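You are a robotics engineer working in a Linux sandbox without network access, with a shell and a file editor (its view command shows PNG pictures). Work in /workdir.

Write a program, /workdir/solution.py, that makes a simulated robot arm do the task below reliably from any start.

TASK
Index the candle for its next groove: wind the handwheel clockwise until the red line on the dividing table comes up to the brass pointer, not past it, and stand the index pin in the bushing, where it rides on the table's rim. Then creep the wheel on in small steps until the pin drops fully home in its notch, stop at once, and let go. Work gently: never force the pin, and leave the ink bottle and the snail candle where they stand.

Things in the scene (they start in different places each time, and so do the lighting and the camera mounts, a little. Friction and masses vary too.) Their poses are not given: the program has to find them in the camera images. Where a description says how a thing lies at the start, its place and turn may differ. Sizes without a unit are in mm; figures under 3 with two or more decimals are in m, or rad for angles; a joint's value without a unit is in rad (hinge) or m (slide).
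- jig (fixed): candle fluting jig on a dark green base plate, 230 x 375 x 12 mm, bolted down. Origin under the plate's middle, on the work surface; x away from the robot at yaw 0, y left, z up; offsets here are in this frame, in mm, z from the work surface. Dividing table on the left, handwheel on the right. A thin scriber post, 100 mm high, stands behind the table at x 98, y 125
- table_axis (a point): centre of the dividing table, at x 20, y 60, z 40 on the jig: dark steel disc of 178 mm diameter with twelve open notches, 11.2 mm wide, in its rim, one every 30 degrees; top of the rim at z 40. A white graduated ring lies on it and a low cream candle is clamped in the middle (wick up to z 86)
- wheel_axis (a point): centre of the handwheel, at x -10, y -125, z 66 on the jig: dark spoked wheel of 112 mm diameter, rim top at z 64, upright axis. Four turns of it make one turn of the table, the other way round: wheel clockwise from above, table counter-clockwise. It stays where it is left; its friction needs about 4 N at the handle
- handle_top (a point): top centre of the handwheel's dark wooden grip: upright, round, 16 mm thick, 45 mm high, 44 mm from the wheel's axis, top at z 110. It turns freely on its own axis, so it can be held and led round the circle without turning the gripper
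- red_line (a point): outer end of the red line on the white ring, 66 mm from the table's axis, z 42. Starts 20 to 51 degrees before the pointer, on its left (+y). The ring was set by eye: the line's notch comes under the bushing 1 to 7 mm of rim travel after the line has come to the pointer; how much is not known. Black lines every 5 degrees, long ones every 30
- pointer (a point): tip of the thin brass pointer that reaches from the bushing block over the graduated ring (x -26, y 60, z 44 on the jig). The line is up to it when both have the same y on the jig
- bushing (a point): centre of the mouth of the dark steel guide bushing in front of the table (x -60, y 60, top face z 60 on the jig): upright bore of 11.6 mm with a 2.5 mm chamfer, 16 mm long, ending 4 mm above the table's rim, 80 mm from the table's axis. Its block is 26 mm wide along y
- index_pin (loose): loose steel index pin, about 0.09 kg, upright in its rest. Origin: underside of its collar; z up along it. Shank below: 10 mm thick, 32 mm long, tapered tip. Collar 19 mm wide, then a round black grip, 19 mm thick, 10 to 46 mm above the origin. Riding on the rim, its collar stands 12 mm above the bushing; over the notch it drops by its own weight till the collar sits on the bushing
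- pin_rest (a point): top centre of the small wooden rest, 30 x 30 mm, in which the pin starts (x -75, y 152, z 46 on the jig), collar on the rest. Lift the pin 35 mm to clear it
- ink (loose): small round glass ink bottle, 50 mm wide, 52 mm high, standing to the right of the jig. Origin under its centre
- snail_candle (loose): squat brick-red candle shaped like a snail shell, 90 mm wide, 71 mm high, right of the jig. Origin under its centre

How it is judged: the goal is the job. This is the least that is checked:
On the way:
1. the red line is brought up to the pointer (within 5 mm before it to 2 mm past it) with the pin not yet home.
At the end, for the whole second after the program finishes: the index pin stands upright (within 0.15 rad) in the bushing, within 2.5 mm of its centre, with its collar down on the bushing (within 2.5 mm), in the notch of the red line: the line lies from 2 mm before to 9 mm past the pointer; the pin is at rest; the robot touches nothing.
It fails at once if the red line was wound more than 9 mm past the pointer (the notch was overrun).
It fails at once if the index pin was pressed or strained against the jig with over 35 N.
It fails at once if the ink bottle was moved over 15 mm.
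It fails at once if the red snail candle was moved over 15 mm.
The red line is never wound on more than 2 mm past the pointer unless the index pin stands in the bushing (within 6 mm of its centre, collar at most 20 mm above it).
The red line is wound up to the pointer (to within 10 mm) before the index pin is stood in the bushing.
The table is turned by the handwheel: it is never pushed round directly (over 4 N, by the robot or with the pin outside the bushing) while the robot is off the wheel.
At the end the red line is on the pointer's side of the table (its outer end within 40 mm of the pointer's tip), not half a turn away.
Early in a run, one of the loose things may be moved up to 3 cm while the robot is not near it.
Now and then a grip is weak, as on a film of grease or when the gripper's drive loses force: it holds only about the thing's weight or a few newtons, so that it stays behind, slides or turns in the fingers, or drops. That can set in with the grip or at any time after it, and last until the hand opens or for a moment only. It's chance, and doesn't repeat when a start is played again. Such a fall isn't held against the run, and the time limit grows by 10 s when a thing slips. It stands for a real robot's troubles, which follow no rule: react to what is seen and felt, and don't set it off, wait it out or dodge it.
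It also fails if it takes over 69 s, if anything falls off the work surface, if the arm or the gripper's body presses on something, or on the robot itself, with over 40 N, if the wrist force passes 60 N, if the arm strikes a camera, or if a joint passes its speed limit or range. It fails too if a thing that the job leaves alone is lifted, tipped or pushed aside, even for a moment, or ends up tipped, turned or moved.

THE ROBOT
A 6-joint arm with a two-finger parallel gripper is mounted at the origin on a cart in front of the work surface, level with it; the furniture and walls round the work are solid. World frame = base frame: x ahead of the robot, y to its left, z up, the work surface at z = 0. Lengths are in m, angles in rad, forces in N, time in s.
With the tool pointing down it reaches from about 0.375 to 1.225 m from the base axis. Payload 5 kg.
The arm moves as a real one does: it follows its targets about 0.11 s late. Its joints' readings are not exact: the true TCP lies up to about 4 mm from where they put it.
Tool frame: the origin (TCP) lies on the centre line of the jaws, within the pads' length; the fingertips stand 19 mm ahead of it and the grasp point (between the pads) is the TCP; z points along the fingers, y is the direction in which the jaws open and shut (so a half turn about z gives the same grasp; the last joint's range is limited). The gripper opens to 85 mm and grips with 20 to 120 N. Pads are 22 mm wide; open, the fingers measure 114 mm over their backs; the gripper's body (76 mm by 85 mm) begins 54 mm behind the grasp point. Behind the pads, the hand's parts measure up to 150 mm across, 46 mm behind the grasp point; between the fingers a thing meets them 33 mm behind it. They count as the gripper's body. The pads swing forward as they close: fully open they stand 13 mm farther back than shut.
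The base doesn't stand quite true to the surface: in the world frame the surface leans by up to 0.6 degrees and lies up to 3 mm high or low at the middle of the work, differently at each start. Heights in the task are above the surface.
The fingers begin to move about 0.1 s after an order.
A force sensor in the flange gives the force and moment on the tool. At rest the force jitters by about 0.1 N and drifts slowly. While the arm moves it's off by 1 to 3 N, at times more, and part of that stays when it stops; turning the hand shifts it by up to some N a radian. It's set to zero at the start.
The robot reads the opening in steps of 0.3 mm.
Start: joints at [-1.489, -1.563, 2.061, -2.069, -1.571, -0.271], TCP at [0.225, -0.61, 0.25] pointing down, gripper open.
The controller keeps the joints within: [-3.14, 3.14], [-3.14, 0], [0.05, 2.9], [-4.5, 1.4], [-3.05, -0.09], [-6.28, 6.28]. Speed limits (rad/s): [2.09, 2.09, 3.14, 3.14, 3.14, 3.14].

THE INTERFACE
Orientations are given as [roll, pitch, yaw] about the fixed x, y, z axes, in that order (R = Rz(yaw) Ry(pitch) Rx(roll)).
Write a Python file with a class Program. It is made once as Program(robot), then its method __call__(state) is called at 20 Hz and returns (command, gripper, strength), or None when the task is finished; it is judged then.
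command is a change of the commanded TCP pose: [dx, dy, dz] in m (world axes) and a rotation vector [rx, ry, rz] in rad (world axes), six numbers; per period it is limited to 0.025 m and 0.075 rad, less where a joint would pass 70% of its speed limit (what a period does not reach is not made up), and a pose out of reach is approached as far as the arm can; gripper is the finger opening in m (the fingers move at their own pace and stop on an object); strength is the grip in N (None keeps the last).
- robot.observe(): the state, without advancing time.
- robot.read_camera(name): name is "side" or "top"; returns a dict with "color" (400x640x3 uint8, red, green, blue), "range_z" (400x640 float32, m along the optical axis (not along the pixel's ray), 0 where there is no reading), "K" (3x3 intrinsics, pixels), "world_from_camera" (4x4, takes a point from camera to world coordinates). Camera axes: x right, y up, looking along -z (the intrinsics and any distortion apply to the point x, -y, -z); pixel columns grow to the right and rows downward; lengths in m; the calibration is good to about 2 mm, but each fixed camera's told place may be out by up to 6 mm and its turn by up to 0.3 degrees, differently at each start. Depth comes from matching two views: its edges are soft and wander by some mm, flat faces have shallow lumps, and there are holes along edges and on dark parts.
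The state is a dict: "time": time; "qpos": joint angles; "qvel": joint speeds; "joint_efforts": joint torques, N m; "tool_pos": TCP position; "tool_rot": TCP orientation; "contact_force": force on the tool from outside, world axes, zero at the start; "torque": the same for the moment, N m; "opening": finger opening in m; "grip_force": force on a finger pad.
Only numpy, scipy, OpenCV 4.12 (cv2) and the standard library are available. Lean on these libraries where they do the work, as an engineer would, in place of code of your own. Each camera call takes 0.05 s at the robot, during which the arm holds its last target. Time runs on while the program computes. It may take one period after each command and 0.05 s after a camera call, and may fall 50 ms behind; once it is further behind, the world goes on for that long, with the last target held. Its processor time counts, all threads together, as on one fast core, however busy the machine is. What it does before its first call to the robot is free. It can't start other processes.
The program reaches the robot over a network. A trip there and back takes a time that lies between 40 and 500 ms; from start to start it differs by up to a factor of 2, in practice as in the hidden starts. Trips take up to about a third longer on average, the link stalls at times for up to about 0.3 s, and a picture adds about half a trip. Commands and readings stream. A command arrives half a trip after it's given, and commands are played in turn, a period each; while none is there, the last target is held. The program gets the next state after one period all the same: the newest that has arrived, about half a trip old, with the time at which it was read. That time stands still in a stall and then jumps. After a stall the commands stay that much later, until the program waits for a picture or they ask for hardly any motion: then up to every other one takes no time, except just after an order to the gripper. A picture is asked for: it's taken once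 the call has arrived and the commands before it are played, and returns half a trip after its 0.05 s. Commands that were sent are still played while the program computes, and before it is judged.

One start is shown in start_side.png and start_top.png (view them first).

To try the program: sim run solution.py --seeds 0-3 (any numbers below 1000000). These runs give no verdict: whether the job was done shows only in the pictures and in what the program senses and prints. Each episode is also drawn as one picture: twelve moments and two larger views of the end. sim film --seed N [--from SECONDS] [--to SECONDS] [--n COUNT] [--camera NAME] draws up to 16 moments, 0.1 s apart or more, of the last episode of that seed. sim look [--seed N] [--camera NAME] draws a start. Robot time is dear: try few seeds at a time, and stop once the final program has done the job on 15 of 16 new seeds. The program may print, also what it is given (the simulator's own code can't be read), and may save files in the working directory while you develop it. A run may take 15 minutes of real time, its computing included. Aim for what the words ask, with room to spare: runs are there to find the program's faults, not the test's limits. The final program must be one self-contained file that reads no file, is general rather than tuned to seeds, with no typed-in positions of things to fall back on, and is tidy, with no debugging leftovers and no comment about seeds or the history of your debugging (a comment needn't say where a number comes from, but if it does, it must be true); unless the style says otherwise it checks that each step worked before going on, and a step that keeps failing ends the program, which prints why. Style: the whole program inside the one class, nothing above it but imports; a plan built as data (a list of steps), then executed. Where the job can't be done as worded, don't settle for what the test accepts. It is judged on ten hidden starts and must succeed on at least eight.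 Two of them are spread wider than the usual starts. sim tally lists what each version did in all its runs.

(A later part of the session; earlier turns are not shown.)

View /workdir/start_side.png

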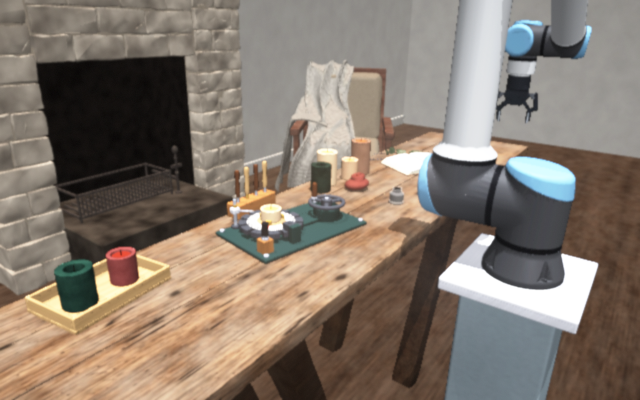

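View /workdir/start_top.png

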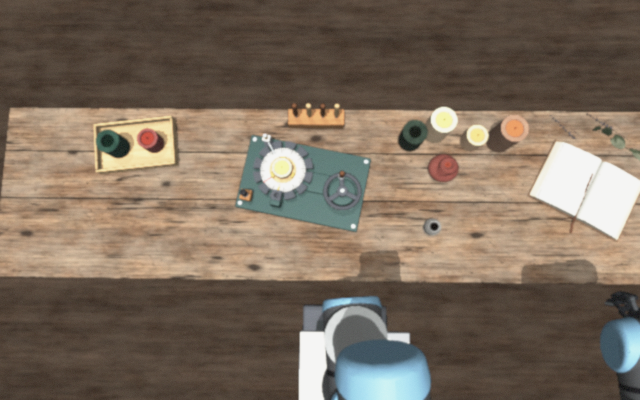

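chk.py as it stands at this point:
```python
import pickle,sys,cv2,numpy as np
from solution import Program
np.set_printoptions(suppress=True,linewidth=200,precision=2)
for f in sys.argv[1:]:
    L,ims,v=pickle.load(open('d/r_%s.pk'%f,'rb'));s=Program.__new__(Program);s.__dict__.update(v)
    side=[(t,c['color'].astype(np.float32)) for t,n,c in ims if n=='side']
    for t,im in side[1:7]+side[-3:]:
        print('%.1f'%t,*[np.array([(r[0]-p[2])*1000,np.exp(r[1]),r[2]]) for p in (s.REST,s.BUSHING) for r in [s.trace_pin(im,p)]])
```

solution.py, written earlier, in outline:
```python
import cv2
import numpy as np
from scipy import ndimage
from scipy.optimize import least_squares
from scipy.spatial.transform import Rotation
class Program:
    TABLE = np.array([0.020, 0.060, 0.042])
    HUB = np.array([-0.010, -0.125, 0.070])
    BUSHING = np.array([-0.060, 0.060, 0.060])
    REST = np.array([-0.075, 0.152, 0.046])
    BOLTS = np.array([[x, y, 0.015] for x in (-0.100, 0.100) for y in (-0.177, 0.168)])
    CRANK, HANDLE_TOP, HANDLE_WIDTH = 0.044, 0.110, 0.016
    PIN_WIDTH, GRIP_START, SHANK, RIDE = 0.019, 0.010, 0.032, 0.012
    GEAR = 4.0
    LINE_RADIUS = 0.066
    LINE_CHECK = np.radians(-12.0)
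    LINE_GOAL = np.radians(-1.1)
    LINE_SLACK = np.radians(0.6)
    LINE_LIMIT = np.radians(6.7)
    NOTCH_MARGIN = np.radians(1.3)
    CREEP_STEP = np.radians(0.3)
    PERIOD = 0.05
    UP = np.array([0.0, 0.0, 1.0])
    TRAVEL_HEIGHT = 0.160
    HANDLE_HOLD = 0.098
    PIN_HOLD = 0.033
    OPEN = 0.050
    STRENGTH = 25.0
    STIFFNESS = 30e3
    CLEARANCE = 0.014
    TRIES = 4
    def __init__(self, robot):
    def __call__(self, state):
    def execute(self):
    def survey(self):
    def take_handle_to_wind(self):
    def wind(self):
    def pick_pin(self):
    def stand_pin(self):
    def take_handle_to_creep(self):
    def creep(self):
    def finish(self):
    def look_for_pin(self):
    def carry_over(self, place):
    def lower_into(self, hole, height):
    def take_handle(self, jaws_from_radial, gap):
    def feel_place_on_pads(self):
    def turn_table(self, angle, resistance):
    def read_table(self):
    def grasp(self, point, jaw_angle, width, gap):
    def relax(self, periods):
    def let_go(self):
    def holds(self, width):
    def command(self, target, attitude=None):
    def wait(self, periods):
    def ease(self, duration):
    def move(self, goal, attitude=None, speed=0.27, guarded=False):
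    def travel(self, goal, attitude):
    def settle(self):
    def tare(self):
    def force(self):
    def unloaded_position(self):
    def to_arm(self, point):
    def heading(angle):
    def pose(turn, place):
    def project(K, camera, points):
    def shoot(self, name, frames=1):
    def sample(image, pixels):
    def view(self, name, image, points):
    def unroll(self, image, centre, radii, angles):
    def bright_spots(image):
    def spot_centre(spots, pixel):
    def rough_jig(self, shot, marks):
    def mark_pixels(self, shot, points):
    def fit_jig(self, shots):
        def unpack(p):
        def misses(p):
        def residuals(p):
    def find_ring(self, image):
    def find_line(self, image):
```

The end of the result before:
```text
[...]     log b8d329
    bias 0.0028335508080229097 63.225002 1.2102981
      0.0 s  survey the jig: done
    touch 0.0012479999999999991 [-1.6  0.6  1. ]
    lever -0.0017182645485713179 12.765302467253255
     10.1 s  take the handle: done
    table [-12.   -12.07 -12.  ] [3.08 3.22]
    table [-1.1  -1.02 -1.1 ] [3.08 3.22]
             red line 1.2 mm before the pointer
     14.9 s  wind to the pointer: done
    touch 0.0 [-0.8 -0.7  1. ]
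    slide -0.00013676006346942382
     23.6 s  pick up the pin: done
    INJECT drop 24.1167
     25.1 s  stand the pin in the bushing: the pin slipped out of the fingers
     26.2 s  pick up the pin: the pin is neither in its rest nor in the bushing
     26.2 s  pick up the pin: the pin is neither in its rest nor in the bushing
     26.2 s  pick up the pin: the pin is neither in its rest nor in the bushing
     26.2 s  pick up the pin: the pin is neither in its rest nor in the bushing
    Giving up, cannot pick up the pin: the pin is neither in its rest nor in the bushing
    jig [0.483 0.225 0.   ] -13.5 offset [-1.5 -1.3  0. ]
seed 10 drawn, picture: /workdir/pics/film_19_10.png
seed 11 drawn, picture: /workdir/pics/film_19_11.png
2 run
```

```bash
cd /workdir; python3 chk.py cb03e2 a2d7e1 cb02f1; python3 - <<'E'
import pickle,cv2,numpy as np
R=[]
for f in 'cb03e2 cb02f1 b8d329'.split():
    L,ims,v=pickle.load(open('d/r_%s.pk'%f,'rb'))
    S=[c['color'] for t,n,c in ims if n=='side'];T=[c['color'] for t,n,c in ims if n=='top']
    R.append(np.hstack([cv2.resize(i[140:290,180:400,::-1],None,fx=3,fy=3,interpolation=cv2.INTER_CUBIC) for i in (T[0],S[0],S[-1])]))
cv2.imwrite('pics/S.png',np.vstack(R))
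E
sim film --seed 10 --from 22 --to 25.9 --n 8 --camera top
```

View /workdir/pics/S.png

View /workdir/pics/film_19_11.png

```text
0.0 [ 1.42 77.12  1.08] [23.07 84.8   0.4 ]
31.0 [ 1.43 77.4   1.08] [23.25 85.05  0.34]
37.5 [ 2.37 73.89  0.88] [60.5  75.71  0.48]
38.5 [ 1.8  75.85  1.03] [20.54 97.84  0.36]
43.9 [63.17 72.06  0.89] [59.92 74.98  0.39]
45.4 [  3.85 105.13   0.51] [48.32 65.49  0.99]
64.8 [  4.31 104.03   0.6 ] [10.06 71.53  1.  ]
65.1 [  4.28 104.93   0.59] [ 1.2  73.03  1.1 ]
66.4 [  4.27 105.27   0.59] [ 1.23 73.93  1.1 ]
0.0 [ 1.69 70.23  1.02] [ 19.49 133.52   0.18]
15.5 [ 1.68 70.26  1.01] [ 19.07 131.83   0.19]
23.0 [62.6  65.48  1.01] [60.42 70.23  0.55]
24.6 [  4.08 115.3    0.52] [48.11 63.45  1.04]
30.6 [  4.11 115.59   0.52] [12.95 67.1   0.98]
36.7 [  4.25 114.7    0.56] [12.93 65.43  0.96]
50.1 [  3.54 128.67   0.44] [ 4.89 65.34  0.98]
50.5 [  3.54 128.63   0.44] [ 1.88 65.31  0.97]
51.8 [  3.54 129.82   0.44] [ 1.89 65.66  0.97]
0.0 [ 2.3  79.34  0.75] [ 11.64 134.02   0.55]
14.5 [ 2.3  75.77  0.77] [ 11.15 133.86   0.52]
21.5 [63.21 70.81  0.8 ] [ 11.42 133.12   0.52]
23.0 [ -1.37 110.57   0.09] [ 11.18 133.04   0.53]
24.1 [ -1.06 110.73   0.1 ] [ 11.17 134.01   0.52]
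24.1 [ -1.13 110.89   0.1 ] [ 11.16 133.98   0.53]
24.1 [ -1.13 110.89   0.1 ] [ 11.16 133.98   0.53]
24.1 [ -1.31 111.07   0.09] [ 11.4  133.15   0.52]
24.1 [ -1.18 111.09   0.09] [ 11.17 133.77   0.53]
picture: /workdir/pics/part_0_10.png
```

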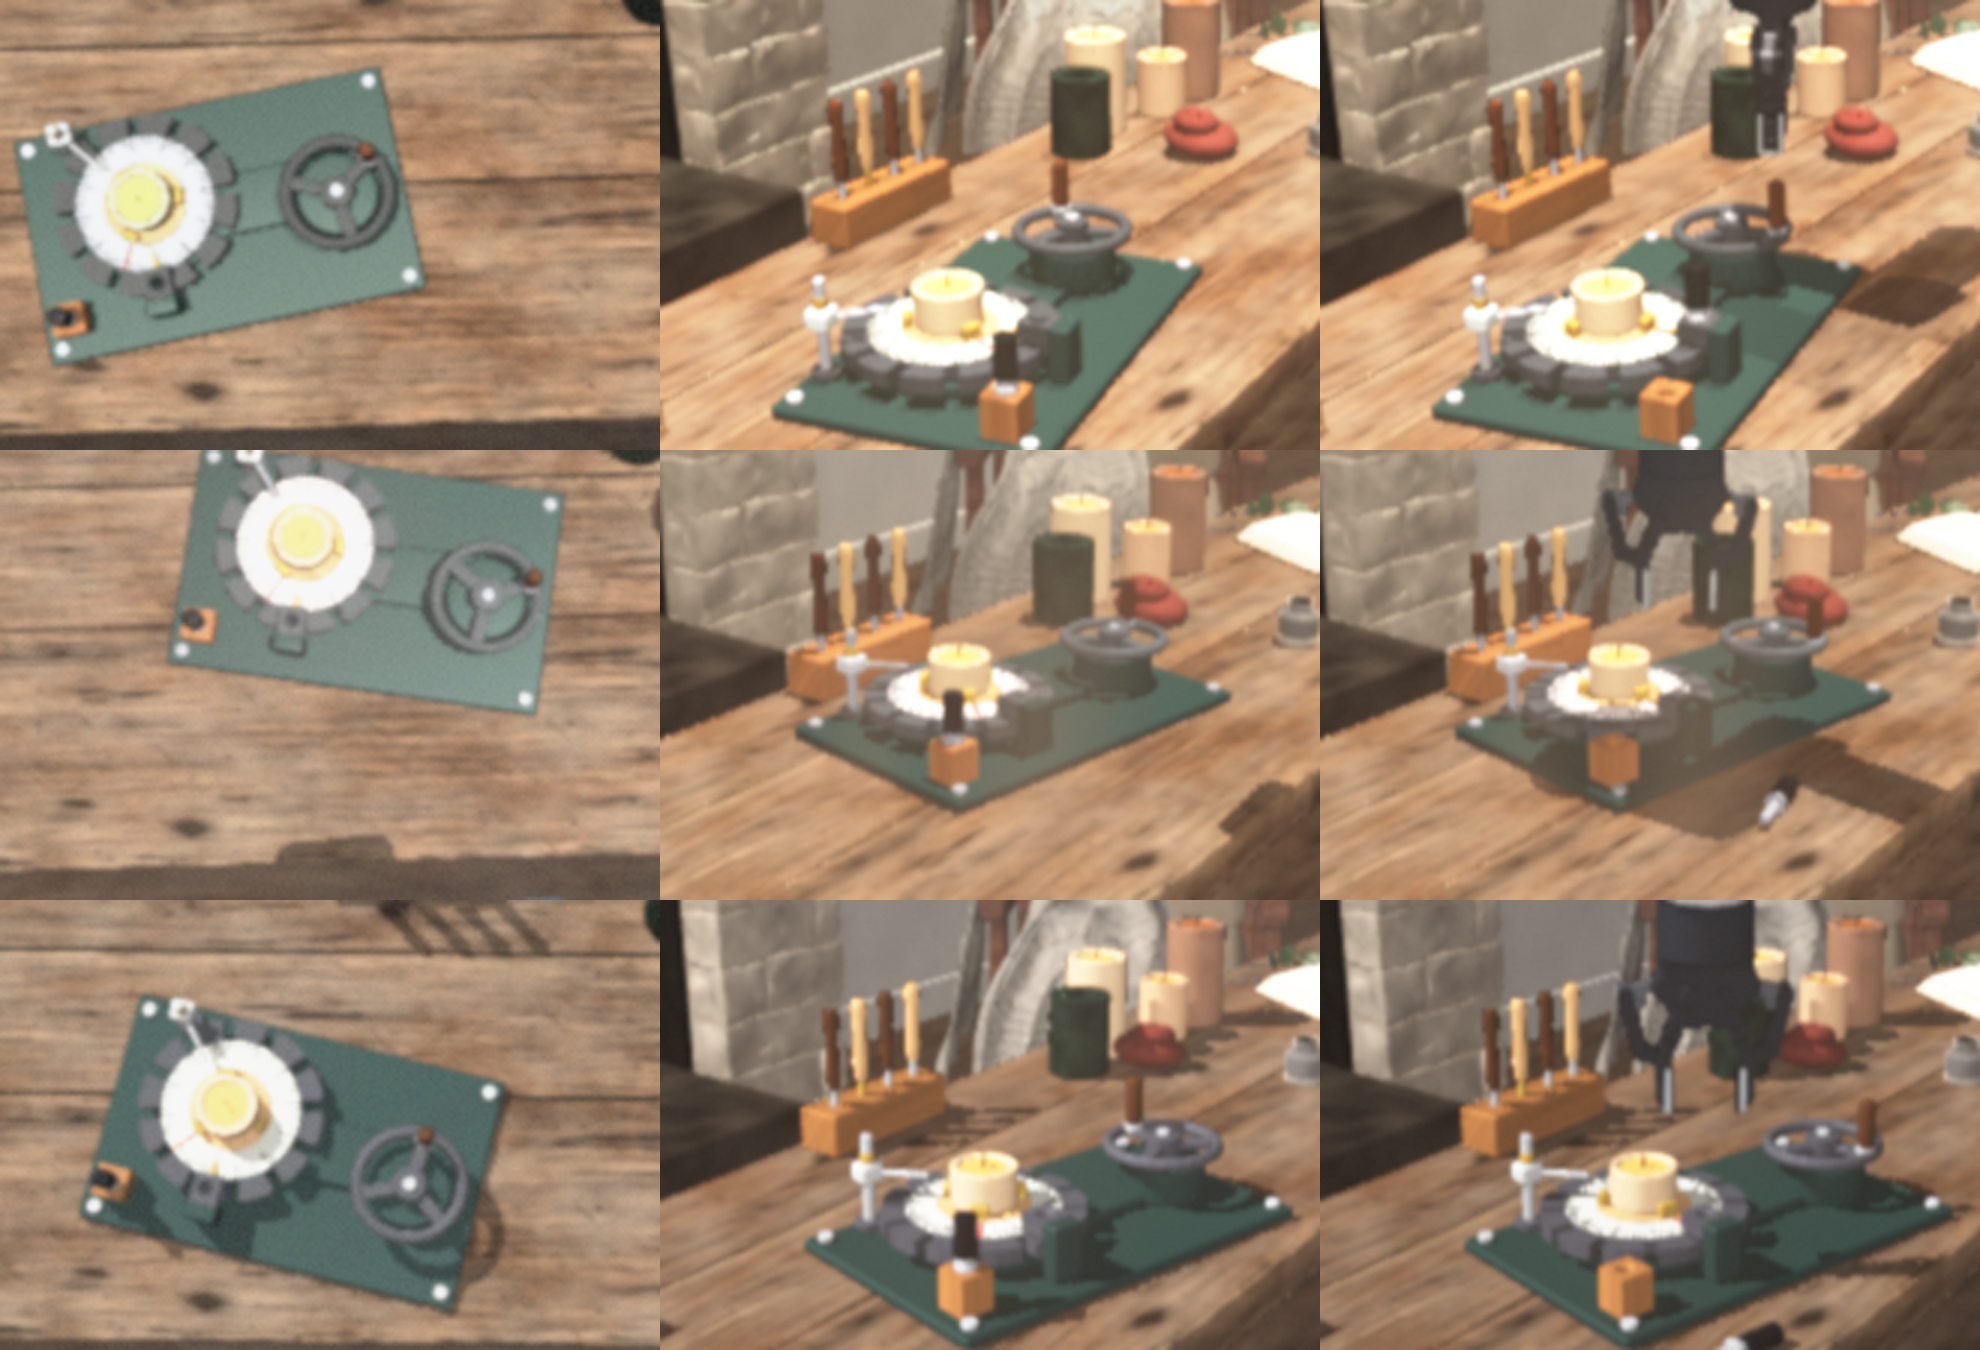

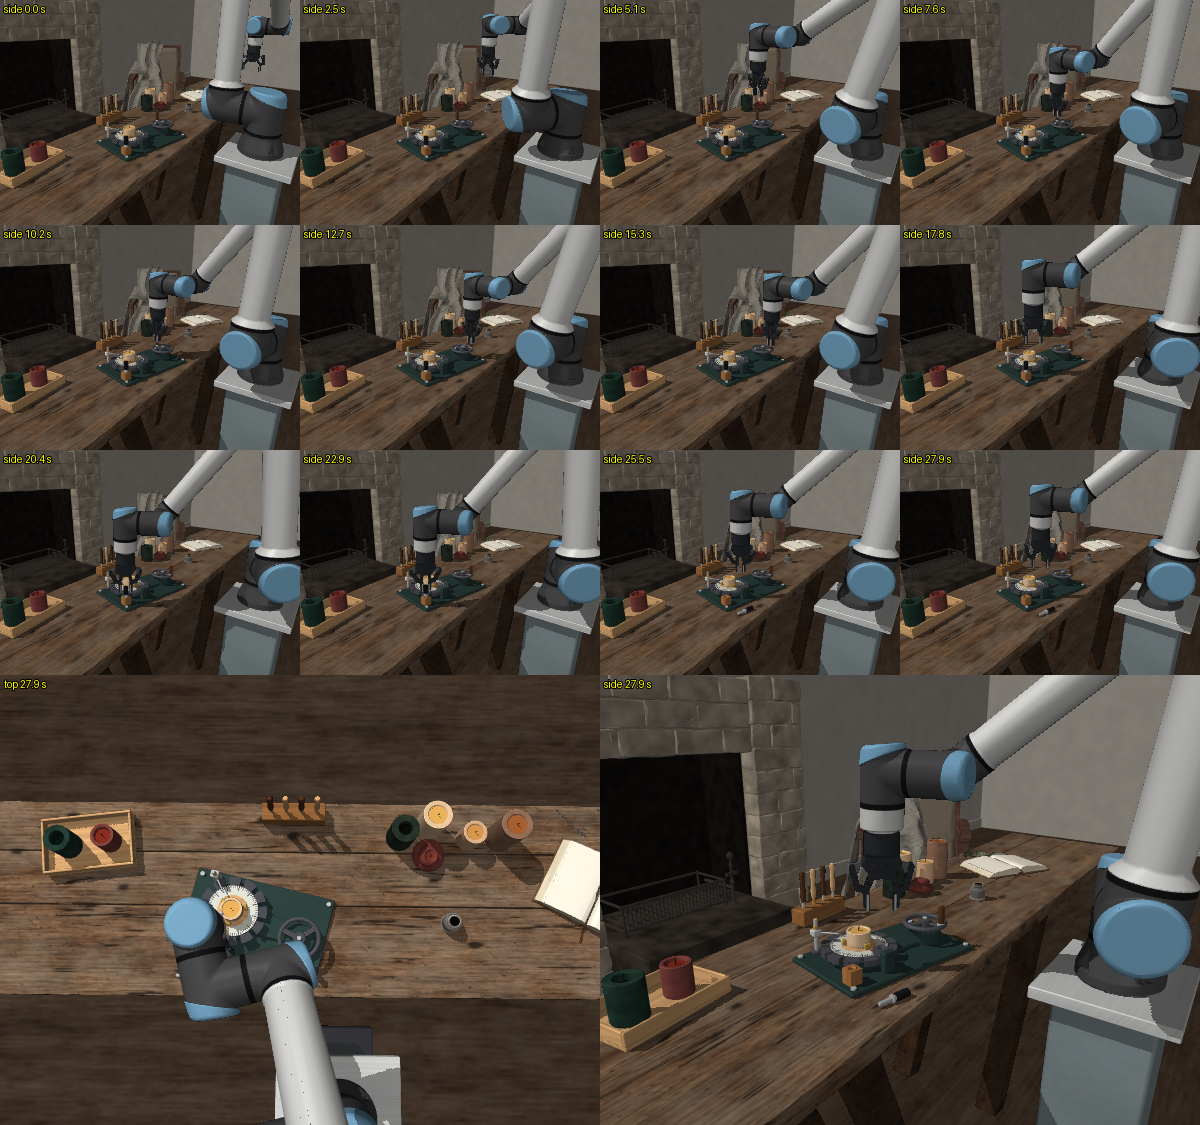

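```bash
cd /workdir; cat > chk2.py <<'E'
import pickle,sys,cv2,glob,numpy as np
from scipy import ndimage
from scipy.special import erf
from solution import Program
np.set_printoptions(suppress=True,linewidth=200,precision=2)
def trace(self,image,place,low,high):
    sight = place - self.cameras["side"][:3, 3]
    across = self.heading(np.arctan2(sight[1], sight[0]) + np.pi / 2)
    parallax = self.PIN_WIDTH / 2 * -sight[2] / np.hypot(sight[0], sight[1])
    cell=.00025
    edge=np.arange(-0.007,0.030,cell)
    model=ndimage.gaussian_filter1d((edge<0).astype(np.float32),.002/cell,mode='nearest')
    heights=np.arange(low+edge[0],high+edge[-1],cell)+self.GRIP_START-parallax
    points = place*[1,1,0] + heights[:, None, None] * self.UP + np.linspace(-0.003, 0.003, 5)[:, None] * across
    shade=self.view("side",image,points)[...,2].mean(1)
    fit=cv2.matchTemplate(shade[:,None],model[:,None],cv2.TM_CCOEFF_NORMED).ravel()
    b=fit.argmax()
    return low+b*cell,fit[b],np.polyfit(model,shade[b:b+len(model)],1)[0]
for f in sorted(glob.glob('d/r_*.pk')):
    L,ims,v=pickle.load(open(f,'rb'));s=Program.__new__(Program);s.__dict__.update(v)
    side=[(t,c['color'].astype(np.float32)) for t,n,c in ims if n=='side']
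    print(f)
    for t,im in side[1:7]+side[-3:]:
        print('%.1f'%t,*[np.array([(r[0]-p[2])*1000,r[1]*100,r[2]]).round(1) for p,lo,hi in ((s.REST,.040,.054),(s.BUSHING,.055,.080),(s.REST,.08,.115),(s.BUSHING,.08,.115)) for r in [trace(s,im,p,lo,hi)]],sep='\t')
E
python3 chk2.py
```

```text
d/r_123df4.pk
0.0	[  0.3  99.6 122.5]	[ 14.5  95.3 118.6]	[69.  24.7 19.9]	[49.8 92.8 36.1]
16.9	[  0.3  99.6 122.5]	[ 14.   96.9 125.9]	[69.  22.3 17.2]	[49.8 92.5 34.9]
23.8	[ -6. -47. -66.]	[ 14.2  96.7 121.5]	[61.2 99.7 93. ]	[49.8 92.3 35.7]
25.3	[ -6.  -39.6 -63.5]	[ 8.5 98.6 95.7]	[34.  95.4 91.1]	[47.  99.8 93.6]
31.2	[ -6.  -39.6 -64. ]	[13.  99.7 92.8]	[34.  95.4 90.9]	[20.  66.9 15.1]
37.3	[ -6.  -39.4 -63.9]	[ 12.3  99.3 107.9]	[ 34.   98.4 103.3]	[20.  45.7 11.2]
44.8	[ -6.  -39.3 -63.1]	[10.8 99.4 88.8]	[ 34.   98.6 104.3]	[55.  -6.9 -3.2]
45.3	[ -6.  -39.1 -62.6]	[  2.3  99.1 126.6]	[ 34.   98.5 103.9]	[51.  83.5 29.3]
46.5	[ -6.  -40.  -64.4]	[  0.5  99.2 106.2]	[ 34.   98.6 103.8]	[50.2 89.  31.3]
d/r_16e0a7.pk
0.0	[ -0.5  99.6 151.1]	[18.3 70.7 44.7]	[ 69.   86.6 122.7]	[20.  66.7 40.5]
15.2	[ -0.5  99.6 148.8]	[17.5 72.7 49.4]	[ 69.   87.2 122. ]	[20.  65.9 41.2]
22.8	[ -6.  -41.5 -31.6]	[17.5 72.1 51.3]	[61.5 99.9 99.2]	[55.  71.3 52. ]
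24.3	[-6.  -0.4 -0.1]	[17.2 28.1  7.5]	[ 69.   91.1 131.7]	[47.2 99.8 94.7]
30.0	[-6.  -0.2 -0.1]	[12.3 99.8 95.4]	[ 69.   90.9 132.5]	[20.  58.5  9.4]
36.4	[ -6.  -23.8 -23. ]	[ 10.8  99.5 143.6]	[ 69.   87.2 121.2]	[20.   9.2  2.5]
43.1	[  0.  -35.6 -61.7]	[  6.   99.5 136.4]	[ 69.   85.7 129.5]	[ 20.  -35.1 -17.7]
43.4	[  0.  -35.8 -62.2]	[  0.   99.7 113.3]	[ 69.   85.8 129.6]	[ 49.8 -42.9 -20.1]
44.6	[  0.  -35.7 -61.9]	[  0.   99.6 113.6]	[ 69.   85.8 129.4]	[ 49.8 -43.1 -20.5]
d/r_6c6788.pk
0.0	[  1.5  99.6 187.3]	[ 20.   91.1 148.4]	[69.  38.6 43.9]	[ 23.   97.5 134.9]
17.4	[  1.5  99.6 186.6]	[ 20.   89.8 141.7]	[69.  37.6 42.6]	[ 23.8  96.8 122.7]
24.4	[  1.5 -48.9 -51.7]	[ 20.   90.1 143.3]	[ 60.8  99.4 176.2]	[ 23.8  96.9 123.4]
26.0	[ -5.2 -46.2 -52.9]	[17.  34.8 19. ]	[37.8 87.9 58.7]	[ 47.   99.7 181.9]
32.2	[ -1.  -46.1 -72. ]	[ 11.8  99.4 168. ]	[37.8 87.9 58.8]	[20.  52.6 15.5]
38.1	[ -1.  -46.6 -72.7]	[ 11.8  99.1 170.5]	[37.8 86.9 56. ]	[20.  54.4 17.6]
44.1	[  0.  -47.1 -71.8]	[  9.8  99.5 167.2]	[37.3 86.8 57.1]	[20.  -2.3 -0.6]
44.5	[  0.  -46.7 -70.7]	[  0.8  99.7 185.8]	[37.3 86.8 56.9]	[53.3 79.2 21. ]
45.7	[  0.3 -46.8 -71.3]	[  0.8  99.7 186.7]	[37.3 86.3 55.5]	[53.  78.6 21.3]
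d/r_9bd8f4.pk
0.0	[  1.   99.5 152.5]	[ 17.   99.6 136.4]	[69.  50.9 99.1]	[20.  91.3 91.6]
16.0	[  1.   99.5 152.9]	[ 18.3  98.9 122.6]	[ 69.   51.8 102.3]	[ 20.   97.5 101.2]
22.9	[ -6.  -20.3 -24.1]	[ 18.3  98.9 122.6]	[ 57.8  99.7 121.9]	[ 20.   97.6 101.5]
24.7	[ -6.  -47.5 -79.5]	[11.5 77.  27.6]	[34.  96.4 75. ]	[ 43.8  99.6 121.1]
37.2	[ -6.  -47.6 -79.8]	[ 12.5  99.5 124.1]	[34.  96.4 74.5]	[20.  45.5 13.7]
38.0	[ -6.  -48.2 -80.9]	[ 12.5  99.4 121.1]	[34.  96.3 74.7]	[20.  37.8 11.5]
43.0	[ -6.  -46.5 -82.6]	[  7.3  99.6 122.9]	[34.  95.8 71.3]	[ 20.  -27.6 -16.2]
43.5	[ -6.  -47.4 -80.1]	[  1.5  99.6 119.6]	[34.  95.9 71.5]	[ 20.  -39.4 -35.1]
44.9	[ -6.  -47.5 -80.1]	[  1.5  99.6 120.3]	[34. 96. 71.]	[ 20.  -39.5 -35.4]
d/r_a157df.pk
0.0	[  2.3  99.9 124.8]	[11.3 97.2 73.1]	[ 62.2  89.5 158. ]	[20.  14.   4.8]
14.3	[  2.3  99.9 120.8]	[12.5 98.5 58.8]	[69.  89.2 94.8]	[20.  13.3  4.1]
22.0	[  1.5 -46.1 -44.1]	[12.5 98.2 58.9]	[ 58.5  99.9 124.6]	[20.  84.5 13.8]
23.4	[  1.8 -46.3 -49.4]	[20.  22.4 25. ]	[69.  89.2 95.4]	[ 44.3  99.9 124.6]
35.1	[ -6.  -35.3 -26.5]	[ 12.   99.6 115.1]	[69.  89.6 94.6]	[20.  18.4  6. ]
35.8	[ -6.  -35.2 -25.8]	[ 12.   99.7 114.4]	[69.  89.8 95.7]	[20.  12.2  3.9]
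39.2	[ -6.  -27.1 -17.5]	[ 10.   99.7 117.1]	[ 62.   87.8 151.3]	[ 20.  -17.4  -6.5]
39.8	[ -6.  -27.6 -17.4]	[  1.8  99.8 115.8]	[69.  88.4 89. ]	[55.  -7.6 -3.1]
41.0	[ -6.  -27.7 -17.8]	[  1.8  99.8 116.1]	[69.  88.3 89.5]	[55.  -8.4 -3.4]
d/r_a2d7e1.pk
0.0	[  1.   99.8 133.6]	[17.8 90.4 36. ]	[ 69.   87.3 111. ]	[20.  83.  28.2]
15.5	[  1.   99.8 131. ]	[17.5 91.3 37.6]	[ 69.   82.7 109.9]	[20.  83.  28.2]
23.0	[  2.3 -21.1 -22.5]	[17.5 91.1 39.4]	[ 61.8  99.8 124.1]	[55.  85.5 62.4]
24.6	[ -6.  -14.4 -13.1]	[20.  13.1  8.4]	[ 69.   81.9 106.1]	[ 47.2  99.9 126.5]
30.6	[ -6.  -14.7 -13.4]	[ 12.   99.7 122.1]	[ 69.   81.8 105.7]	[20.  66.1 14. ]
36.7	[ -6.  -18.1 -17.5]	[ 12.   99.7 117.7]	[ 69.   83.2 110.8]	[20.  43.5 10.4]
50.1	[ -6.  -33.8 -28.9]	[  4.   99.7 120.3]	[ 69.   88.8 118.8]	[ 20.  -31.9 -21.2]
50.5	[ -6.  -34.5 -29.3]	[  1.   99.8 116.9]	[ 69.   88.8 118.8]	[ 50.2 -38.  -15.5]
51.8	[ -6.  -34.  -28.8]	[  1.   99.8 118.1]	[ 69.   88.6 117.8]	[ 50.2 -37.3 -15.2]
d/r_a7a0ca.pk
0.0	[  0.   99.6 134.7]	[ 19.   97.8 126.8]	[ 54.8 -43.4 -57.5]	[ 20.   96.4 116.3]
22.9	[  0.   99.6 133.7]	[ 18.8  97.2 131.6]	[ 52.8 -41.2 -52.6]	[ 20.   95.3 117.6]
31.0	[  4.  -62.3 -63. ]	[ 18.8  96.8 127.2]	[ 56.8  99.8 119.6]	[ 20.   95.1 114.5]
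32.5	[-6.  -4.5 -3.7]	[  8.8  99.1 119.6]	[ 38.   99.8 116.4]	[ 46.2  99.7 109.8]
38.5	[-6.  -5.  -4.1]	[ 11.5  99.4 110.6]	[ 37.8  99.8 118.9]	[20.   8.8  2.5]
44.3	[ -6.  -42.1 -56.6]	[ 11.3  99.2 127.5]	[ 41.5  99.2 130.3]	[20.   7.1  2.9]
49.3	[ -6.  -42.5 -58.4]	[  8.5  99.4 132.2]	[ 41.5  99.1 129.9]	[ 20.  -27.8 -14.1]
49.6	[ -6.  -42.9 -58.2]	[  0.8  99.5 119.3]	[ 41.5  99.1 129.9]	[ 20.  -42.4 -44.6]
50.8	[ -6. -43. -58.]	[  0.8  99.5 120.1]	[ 41.5  99.  129.6]	[ 20.  -42.6 -45. ]
d/r_b8d329.pk
0.0	[  2.   99.9 161.6]	[ 20.   95.  107.7]	[69.  66.4 93.6]	[22.5 98.  95.4]
16.5	[  1.8  99.9 158. ]	[ 20.   96.2 110.6]	[69.  64.3 87.5]	[ 20.5  96.5 108. ]
23.6	[ -6.  -45.8 -37.7]	[ 20.   96.2 111.6]	[ 62.   99.8 130.7]	[ 20.5  96.5 109. ]
25.1	[ -6.  -39.5 -45.6]	[ 20.   96.2 110.6]	[34.  79.4 47.6]	[ 20.5  96.5 108. ]
26.2	[ -6.  -39.6 -45.8]	[ 20.   96.2 109.8]	[34.  79.4 47.8]	[ 20.5  96.4 107.2]
26.2	[ -6.  -39.4 -45.5]	[ 20.   96.3 110.1]	[34.  79.3 47.7]	[ 20.5  96.5 107.5]
26.2	[ -6.  -39.4 -45.5]	[ 20.   96.3 110.1]	[34.  79.3 47.7]	[ 20.5  96.5 107.5]
26.2	[ -6.  -39.4 -45.5]	[ 20.   96.3 110.3]	[34.  79.3 47.7]	[ 20.5  96.5 107.7]
26.2	[ -6.  -39.4 -45.5]	[ 20.   96.2 110.2]	[34.  79.3 47.6]	[ 20.5  96.4 107.6]
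d/r_cb02f1.pk
0.0	[ 1.8 99.7 99.7]	[ 11.3  99.  106.5]	[68.8 67.8 47.6]	[48.5 40.6  8.9]
14.5	[ 1.8 99.7 98.6]	[11.  97.9 98.2]	[68.5 67.8 45.1]	[20.  73.3 15.6]
21.5	[ -6.  -58.2 -93.7]	[11.  97.8 99.3]	[62.5 99.7 97.7]	[20.  73.3 16.4]
23.0	[ -6.  -42.2 -42.8]	[11.  97.8 98.8]	[68.5 67.9 45.7]	[20.  73.8 16. ]
24.1	[ -6.  -42.1 -43.1]	[11.  97.8 99. ]	[68.5 67.9 45.7]	[20.  73.2 16.1]
24.1	[ -6.  -41.7 -42.5]	[11.  97.9 98.9]	[68.5 68.2 45.8]	[20.  72.4 15.4]
24.1	[ -6.  -41.7 -42.5]	[11.  97.9 98.9]	[68.5 68.2 45.8]	[20.  72.4 15.4]
24.1	[ -6.  -42.  -42.8]	[11.  97.8 99.1]	[68.5 68.3 45.6]	[20.  74.2 16.3]
24.1	[ -6.  -41.8 -42.7]	[11.  97.8 99. ]	[68.5 68.2 45.8]	[20.  73.8 16.1]
d/r_cb03e2.pk
0.0	[  0.5  99.7 161.7]	[20.  94.9 45.5]	[ 69.   93.9 145.3]	[21.3 96.2 42.5]
31.0	[  0.5  99.7 162.3]	[20.  94.2 37.3]	[ 69.   96.5 150.2]	[21.3 95.9 35.4]
37.5	[  1.8  99.9 114.1]	[20.  96.9 50.1]	[ 69.   96.4 149.5]	[20.8 97.5 47.6]
38.5	[  1.   99.7 149.5]	[ 7.3 70.9 48.6]	[ 69.   95.9 146.5]	[20.  26.7 17.3]
43.9	[ -6.  -10.5  -6. ]	[20.  97.3 51.5]	[ 62.5  99.9 114.7]	[20.8 97.7 48.8]
45.4	[ -6.  -15.7  -6.4]	[20.  18.7 12.1]	[ 69.   94.4 115.4]	[ 47.8  99.9 118.7]
64.8	[-6.   3.9  1.4]	[  9.5  99.6 131.1]	[ 69.   93.1 146.5]	[ 20.  -18.2  -3.4]
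65.1	[-6.   2.   0.7]	[  0.3  99.6 161.1]	[ 69.   92.5 147.9]	[ 27.3 -46.2 -21.4]
66.4	[-6.   2.1  0.7]	[  0.3  99.5 162.9]	[ 69.   94.3 150.3]	[ 27.  -46.2 -20.9]
d/r_d212ce.pk
0.0	[  0.   99.7 131.2]	[20.  94.2 88.4]	[ 52.8 -36.1 -42.7]	[20.3 94.3 86.7]
17.5	[  0.   99.7 128.9]	[ 17.2  97.9 115.5]	[ 51.3 -45.4 -52.8]	[20.  86.  78.8]
24.4	[ -6.  -48.2 -81.1]	[ 17.2  97.5 107.3]	[ 61.5  99.9 103.5]	[20.  85.5 74.1]
26.0	[ -6.  -24.4 -27.2]	[  9.8  98.5 100.8]	[ 34.5  99.4 113.6]	[47.2 99.9 99.9]
31.9	[ -6.  -24.5 -27.4]	[ 12.8  99.7 106.9]	[ 34.8  99.3 116.1]	[20.  66.7 16.5]
38.0	[ -6.  -44.7 -69.4]	[ 11.5  99.  139.1]	[ 39.   96.7 114.6]	[20.  28.9 10.1]
45.4	[ -6.  -45.2 -70.8]	[ 10.3  99.4 106.1]	[ 38.8  96.3 115.2]	[ 20.  -22.8 -11.3]
45.8	[ -6.  -45.8 -70.3]	[  0.5  99.5 103.8]	[ 38.8  96.3 115.2]	[ 55.  -17.8  -7. ]
47.0	[ -6.  -45.7 -69.9]	[  0.3  99.5 108.7]	[ 38.8  96.2 114.7]	[ 55.  -17.4  -7. ]
d/r_f334a7.pk
0.0	[  1.5  99.7 155.9]	[19.8 97.9 15.9]	[67.2 -3.4 -3.5]	[20.  97.6 15.7]
14.3	[  1.5  99.7 153. ]	[17.  99.3 29.7]	[69.  -1.4 -1.4]	[20.  93.2 20. ]
22.0	[  0.8 -36.1 -45.5]	[17.  99.4 30.3]	[ 62.2  99.8 143.7]	[20.  93.5 20.5]
23.5	[ -6.  -21.1 -25.3]	[20.  18.2 13. ]	[ 34.8  86.5 139.3]	[ 47.8  99.8 140.7]
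29.3	[ -6.  -21.5 -26.5]	[ 12.   99.7 137. ]	[ 34.8  86.4 138.7]	[20.  34.2  9. ]
35.4	[ -6.  -25.7 -32.8]	[ 11.8  99.7 140.4]	[ 35.   86.8 139.4]	[20.  19.4  6.4]
39.6	[ -6.  -32.3 -42.9]	[  6.8  99.6 150.8]	[ 35.5  90.2 138.8]	[ 55.  -27.7 -23.9]
39.9	[ -6.  -32.5 -43.1]	[  1.5  99.5 144.2]	[ 35.5  90.3 138. ]	[ 55.  -22.9 -19.1]
41.2	[ -6.  -32.2 -42.7]	[  1.5  99.5 144. ]	[ 35.5  90.1 137.6]	[ 55.  -22.9 -19.1]
```

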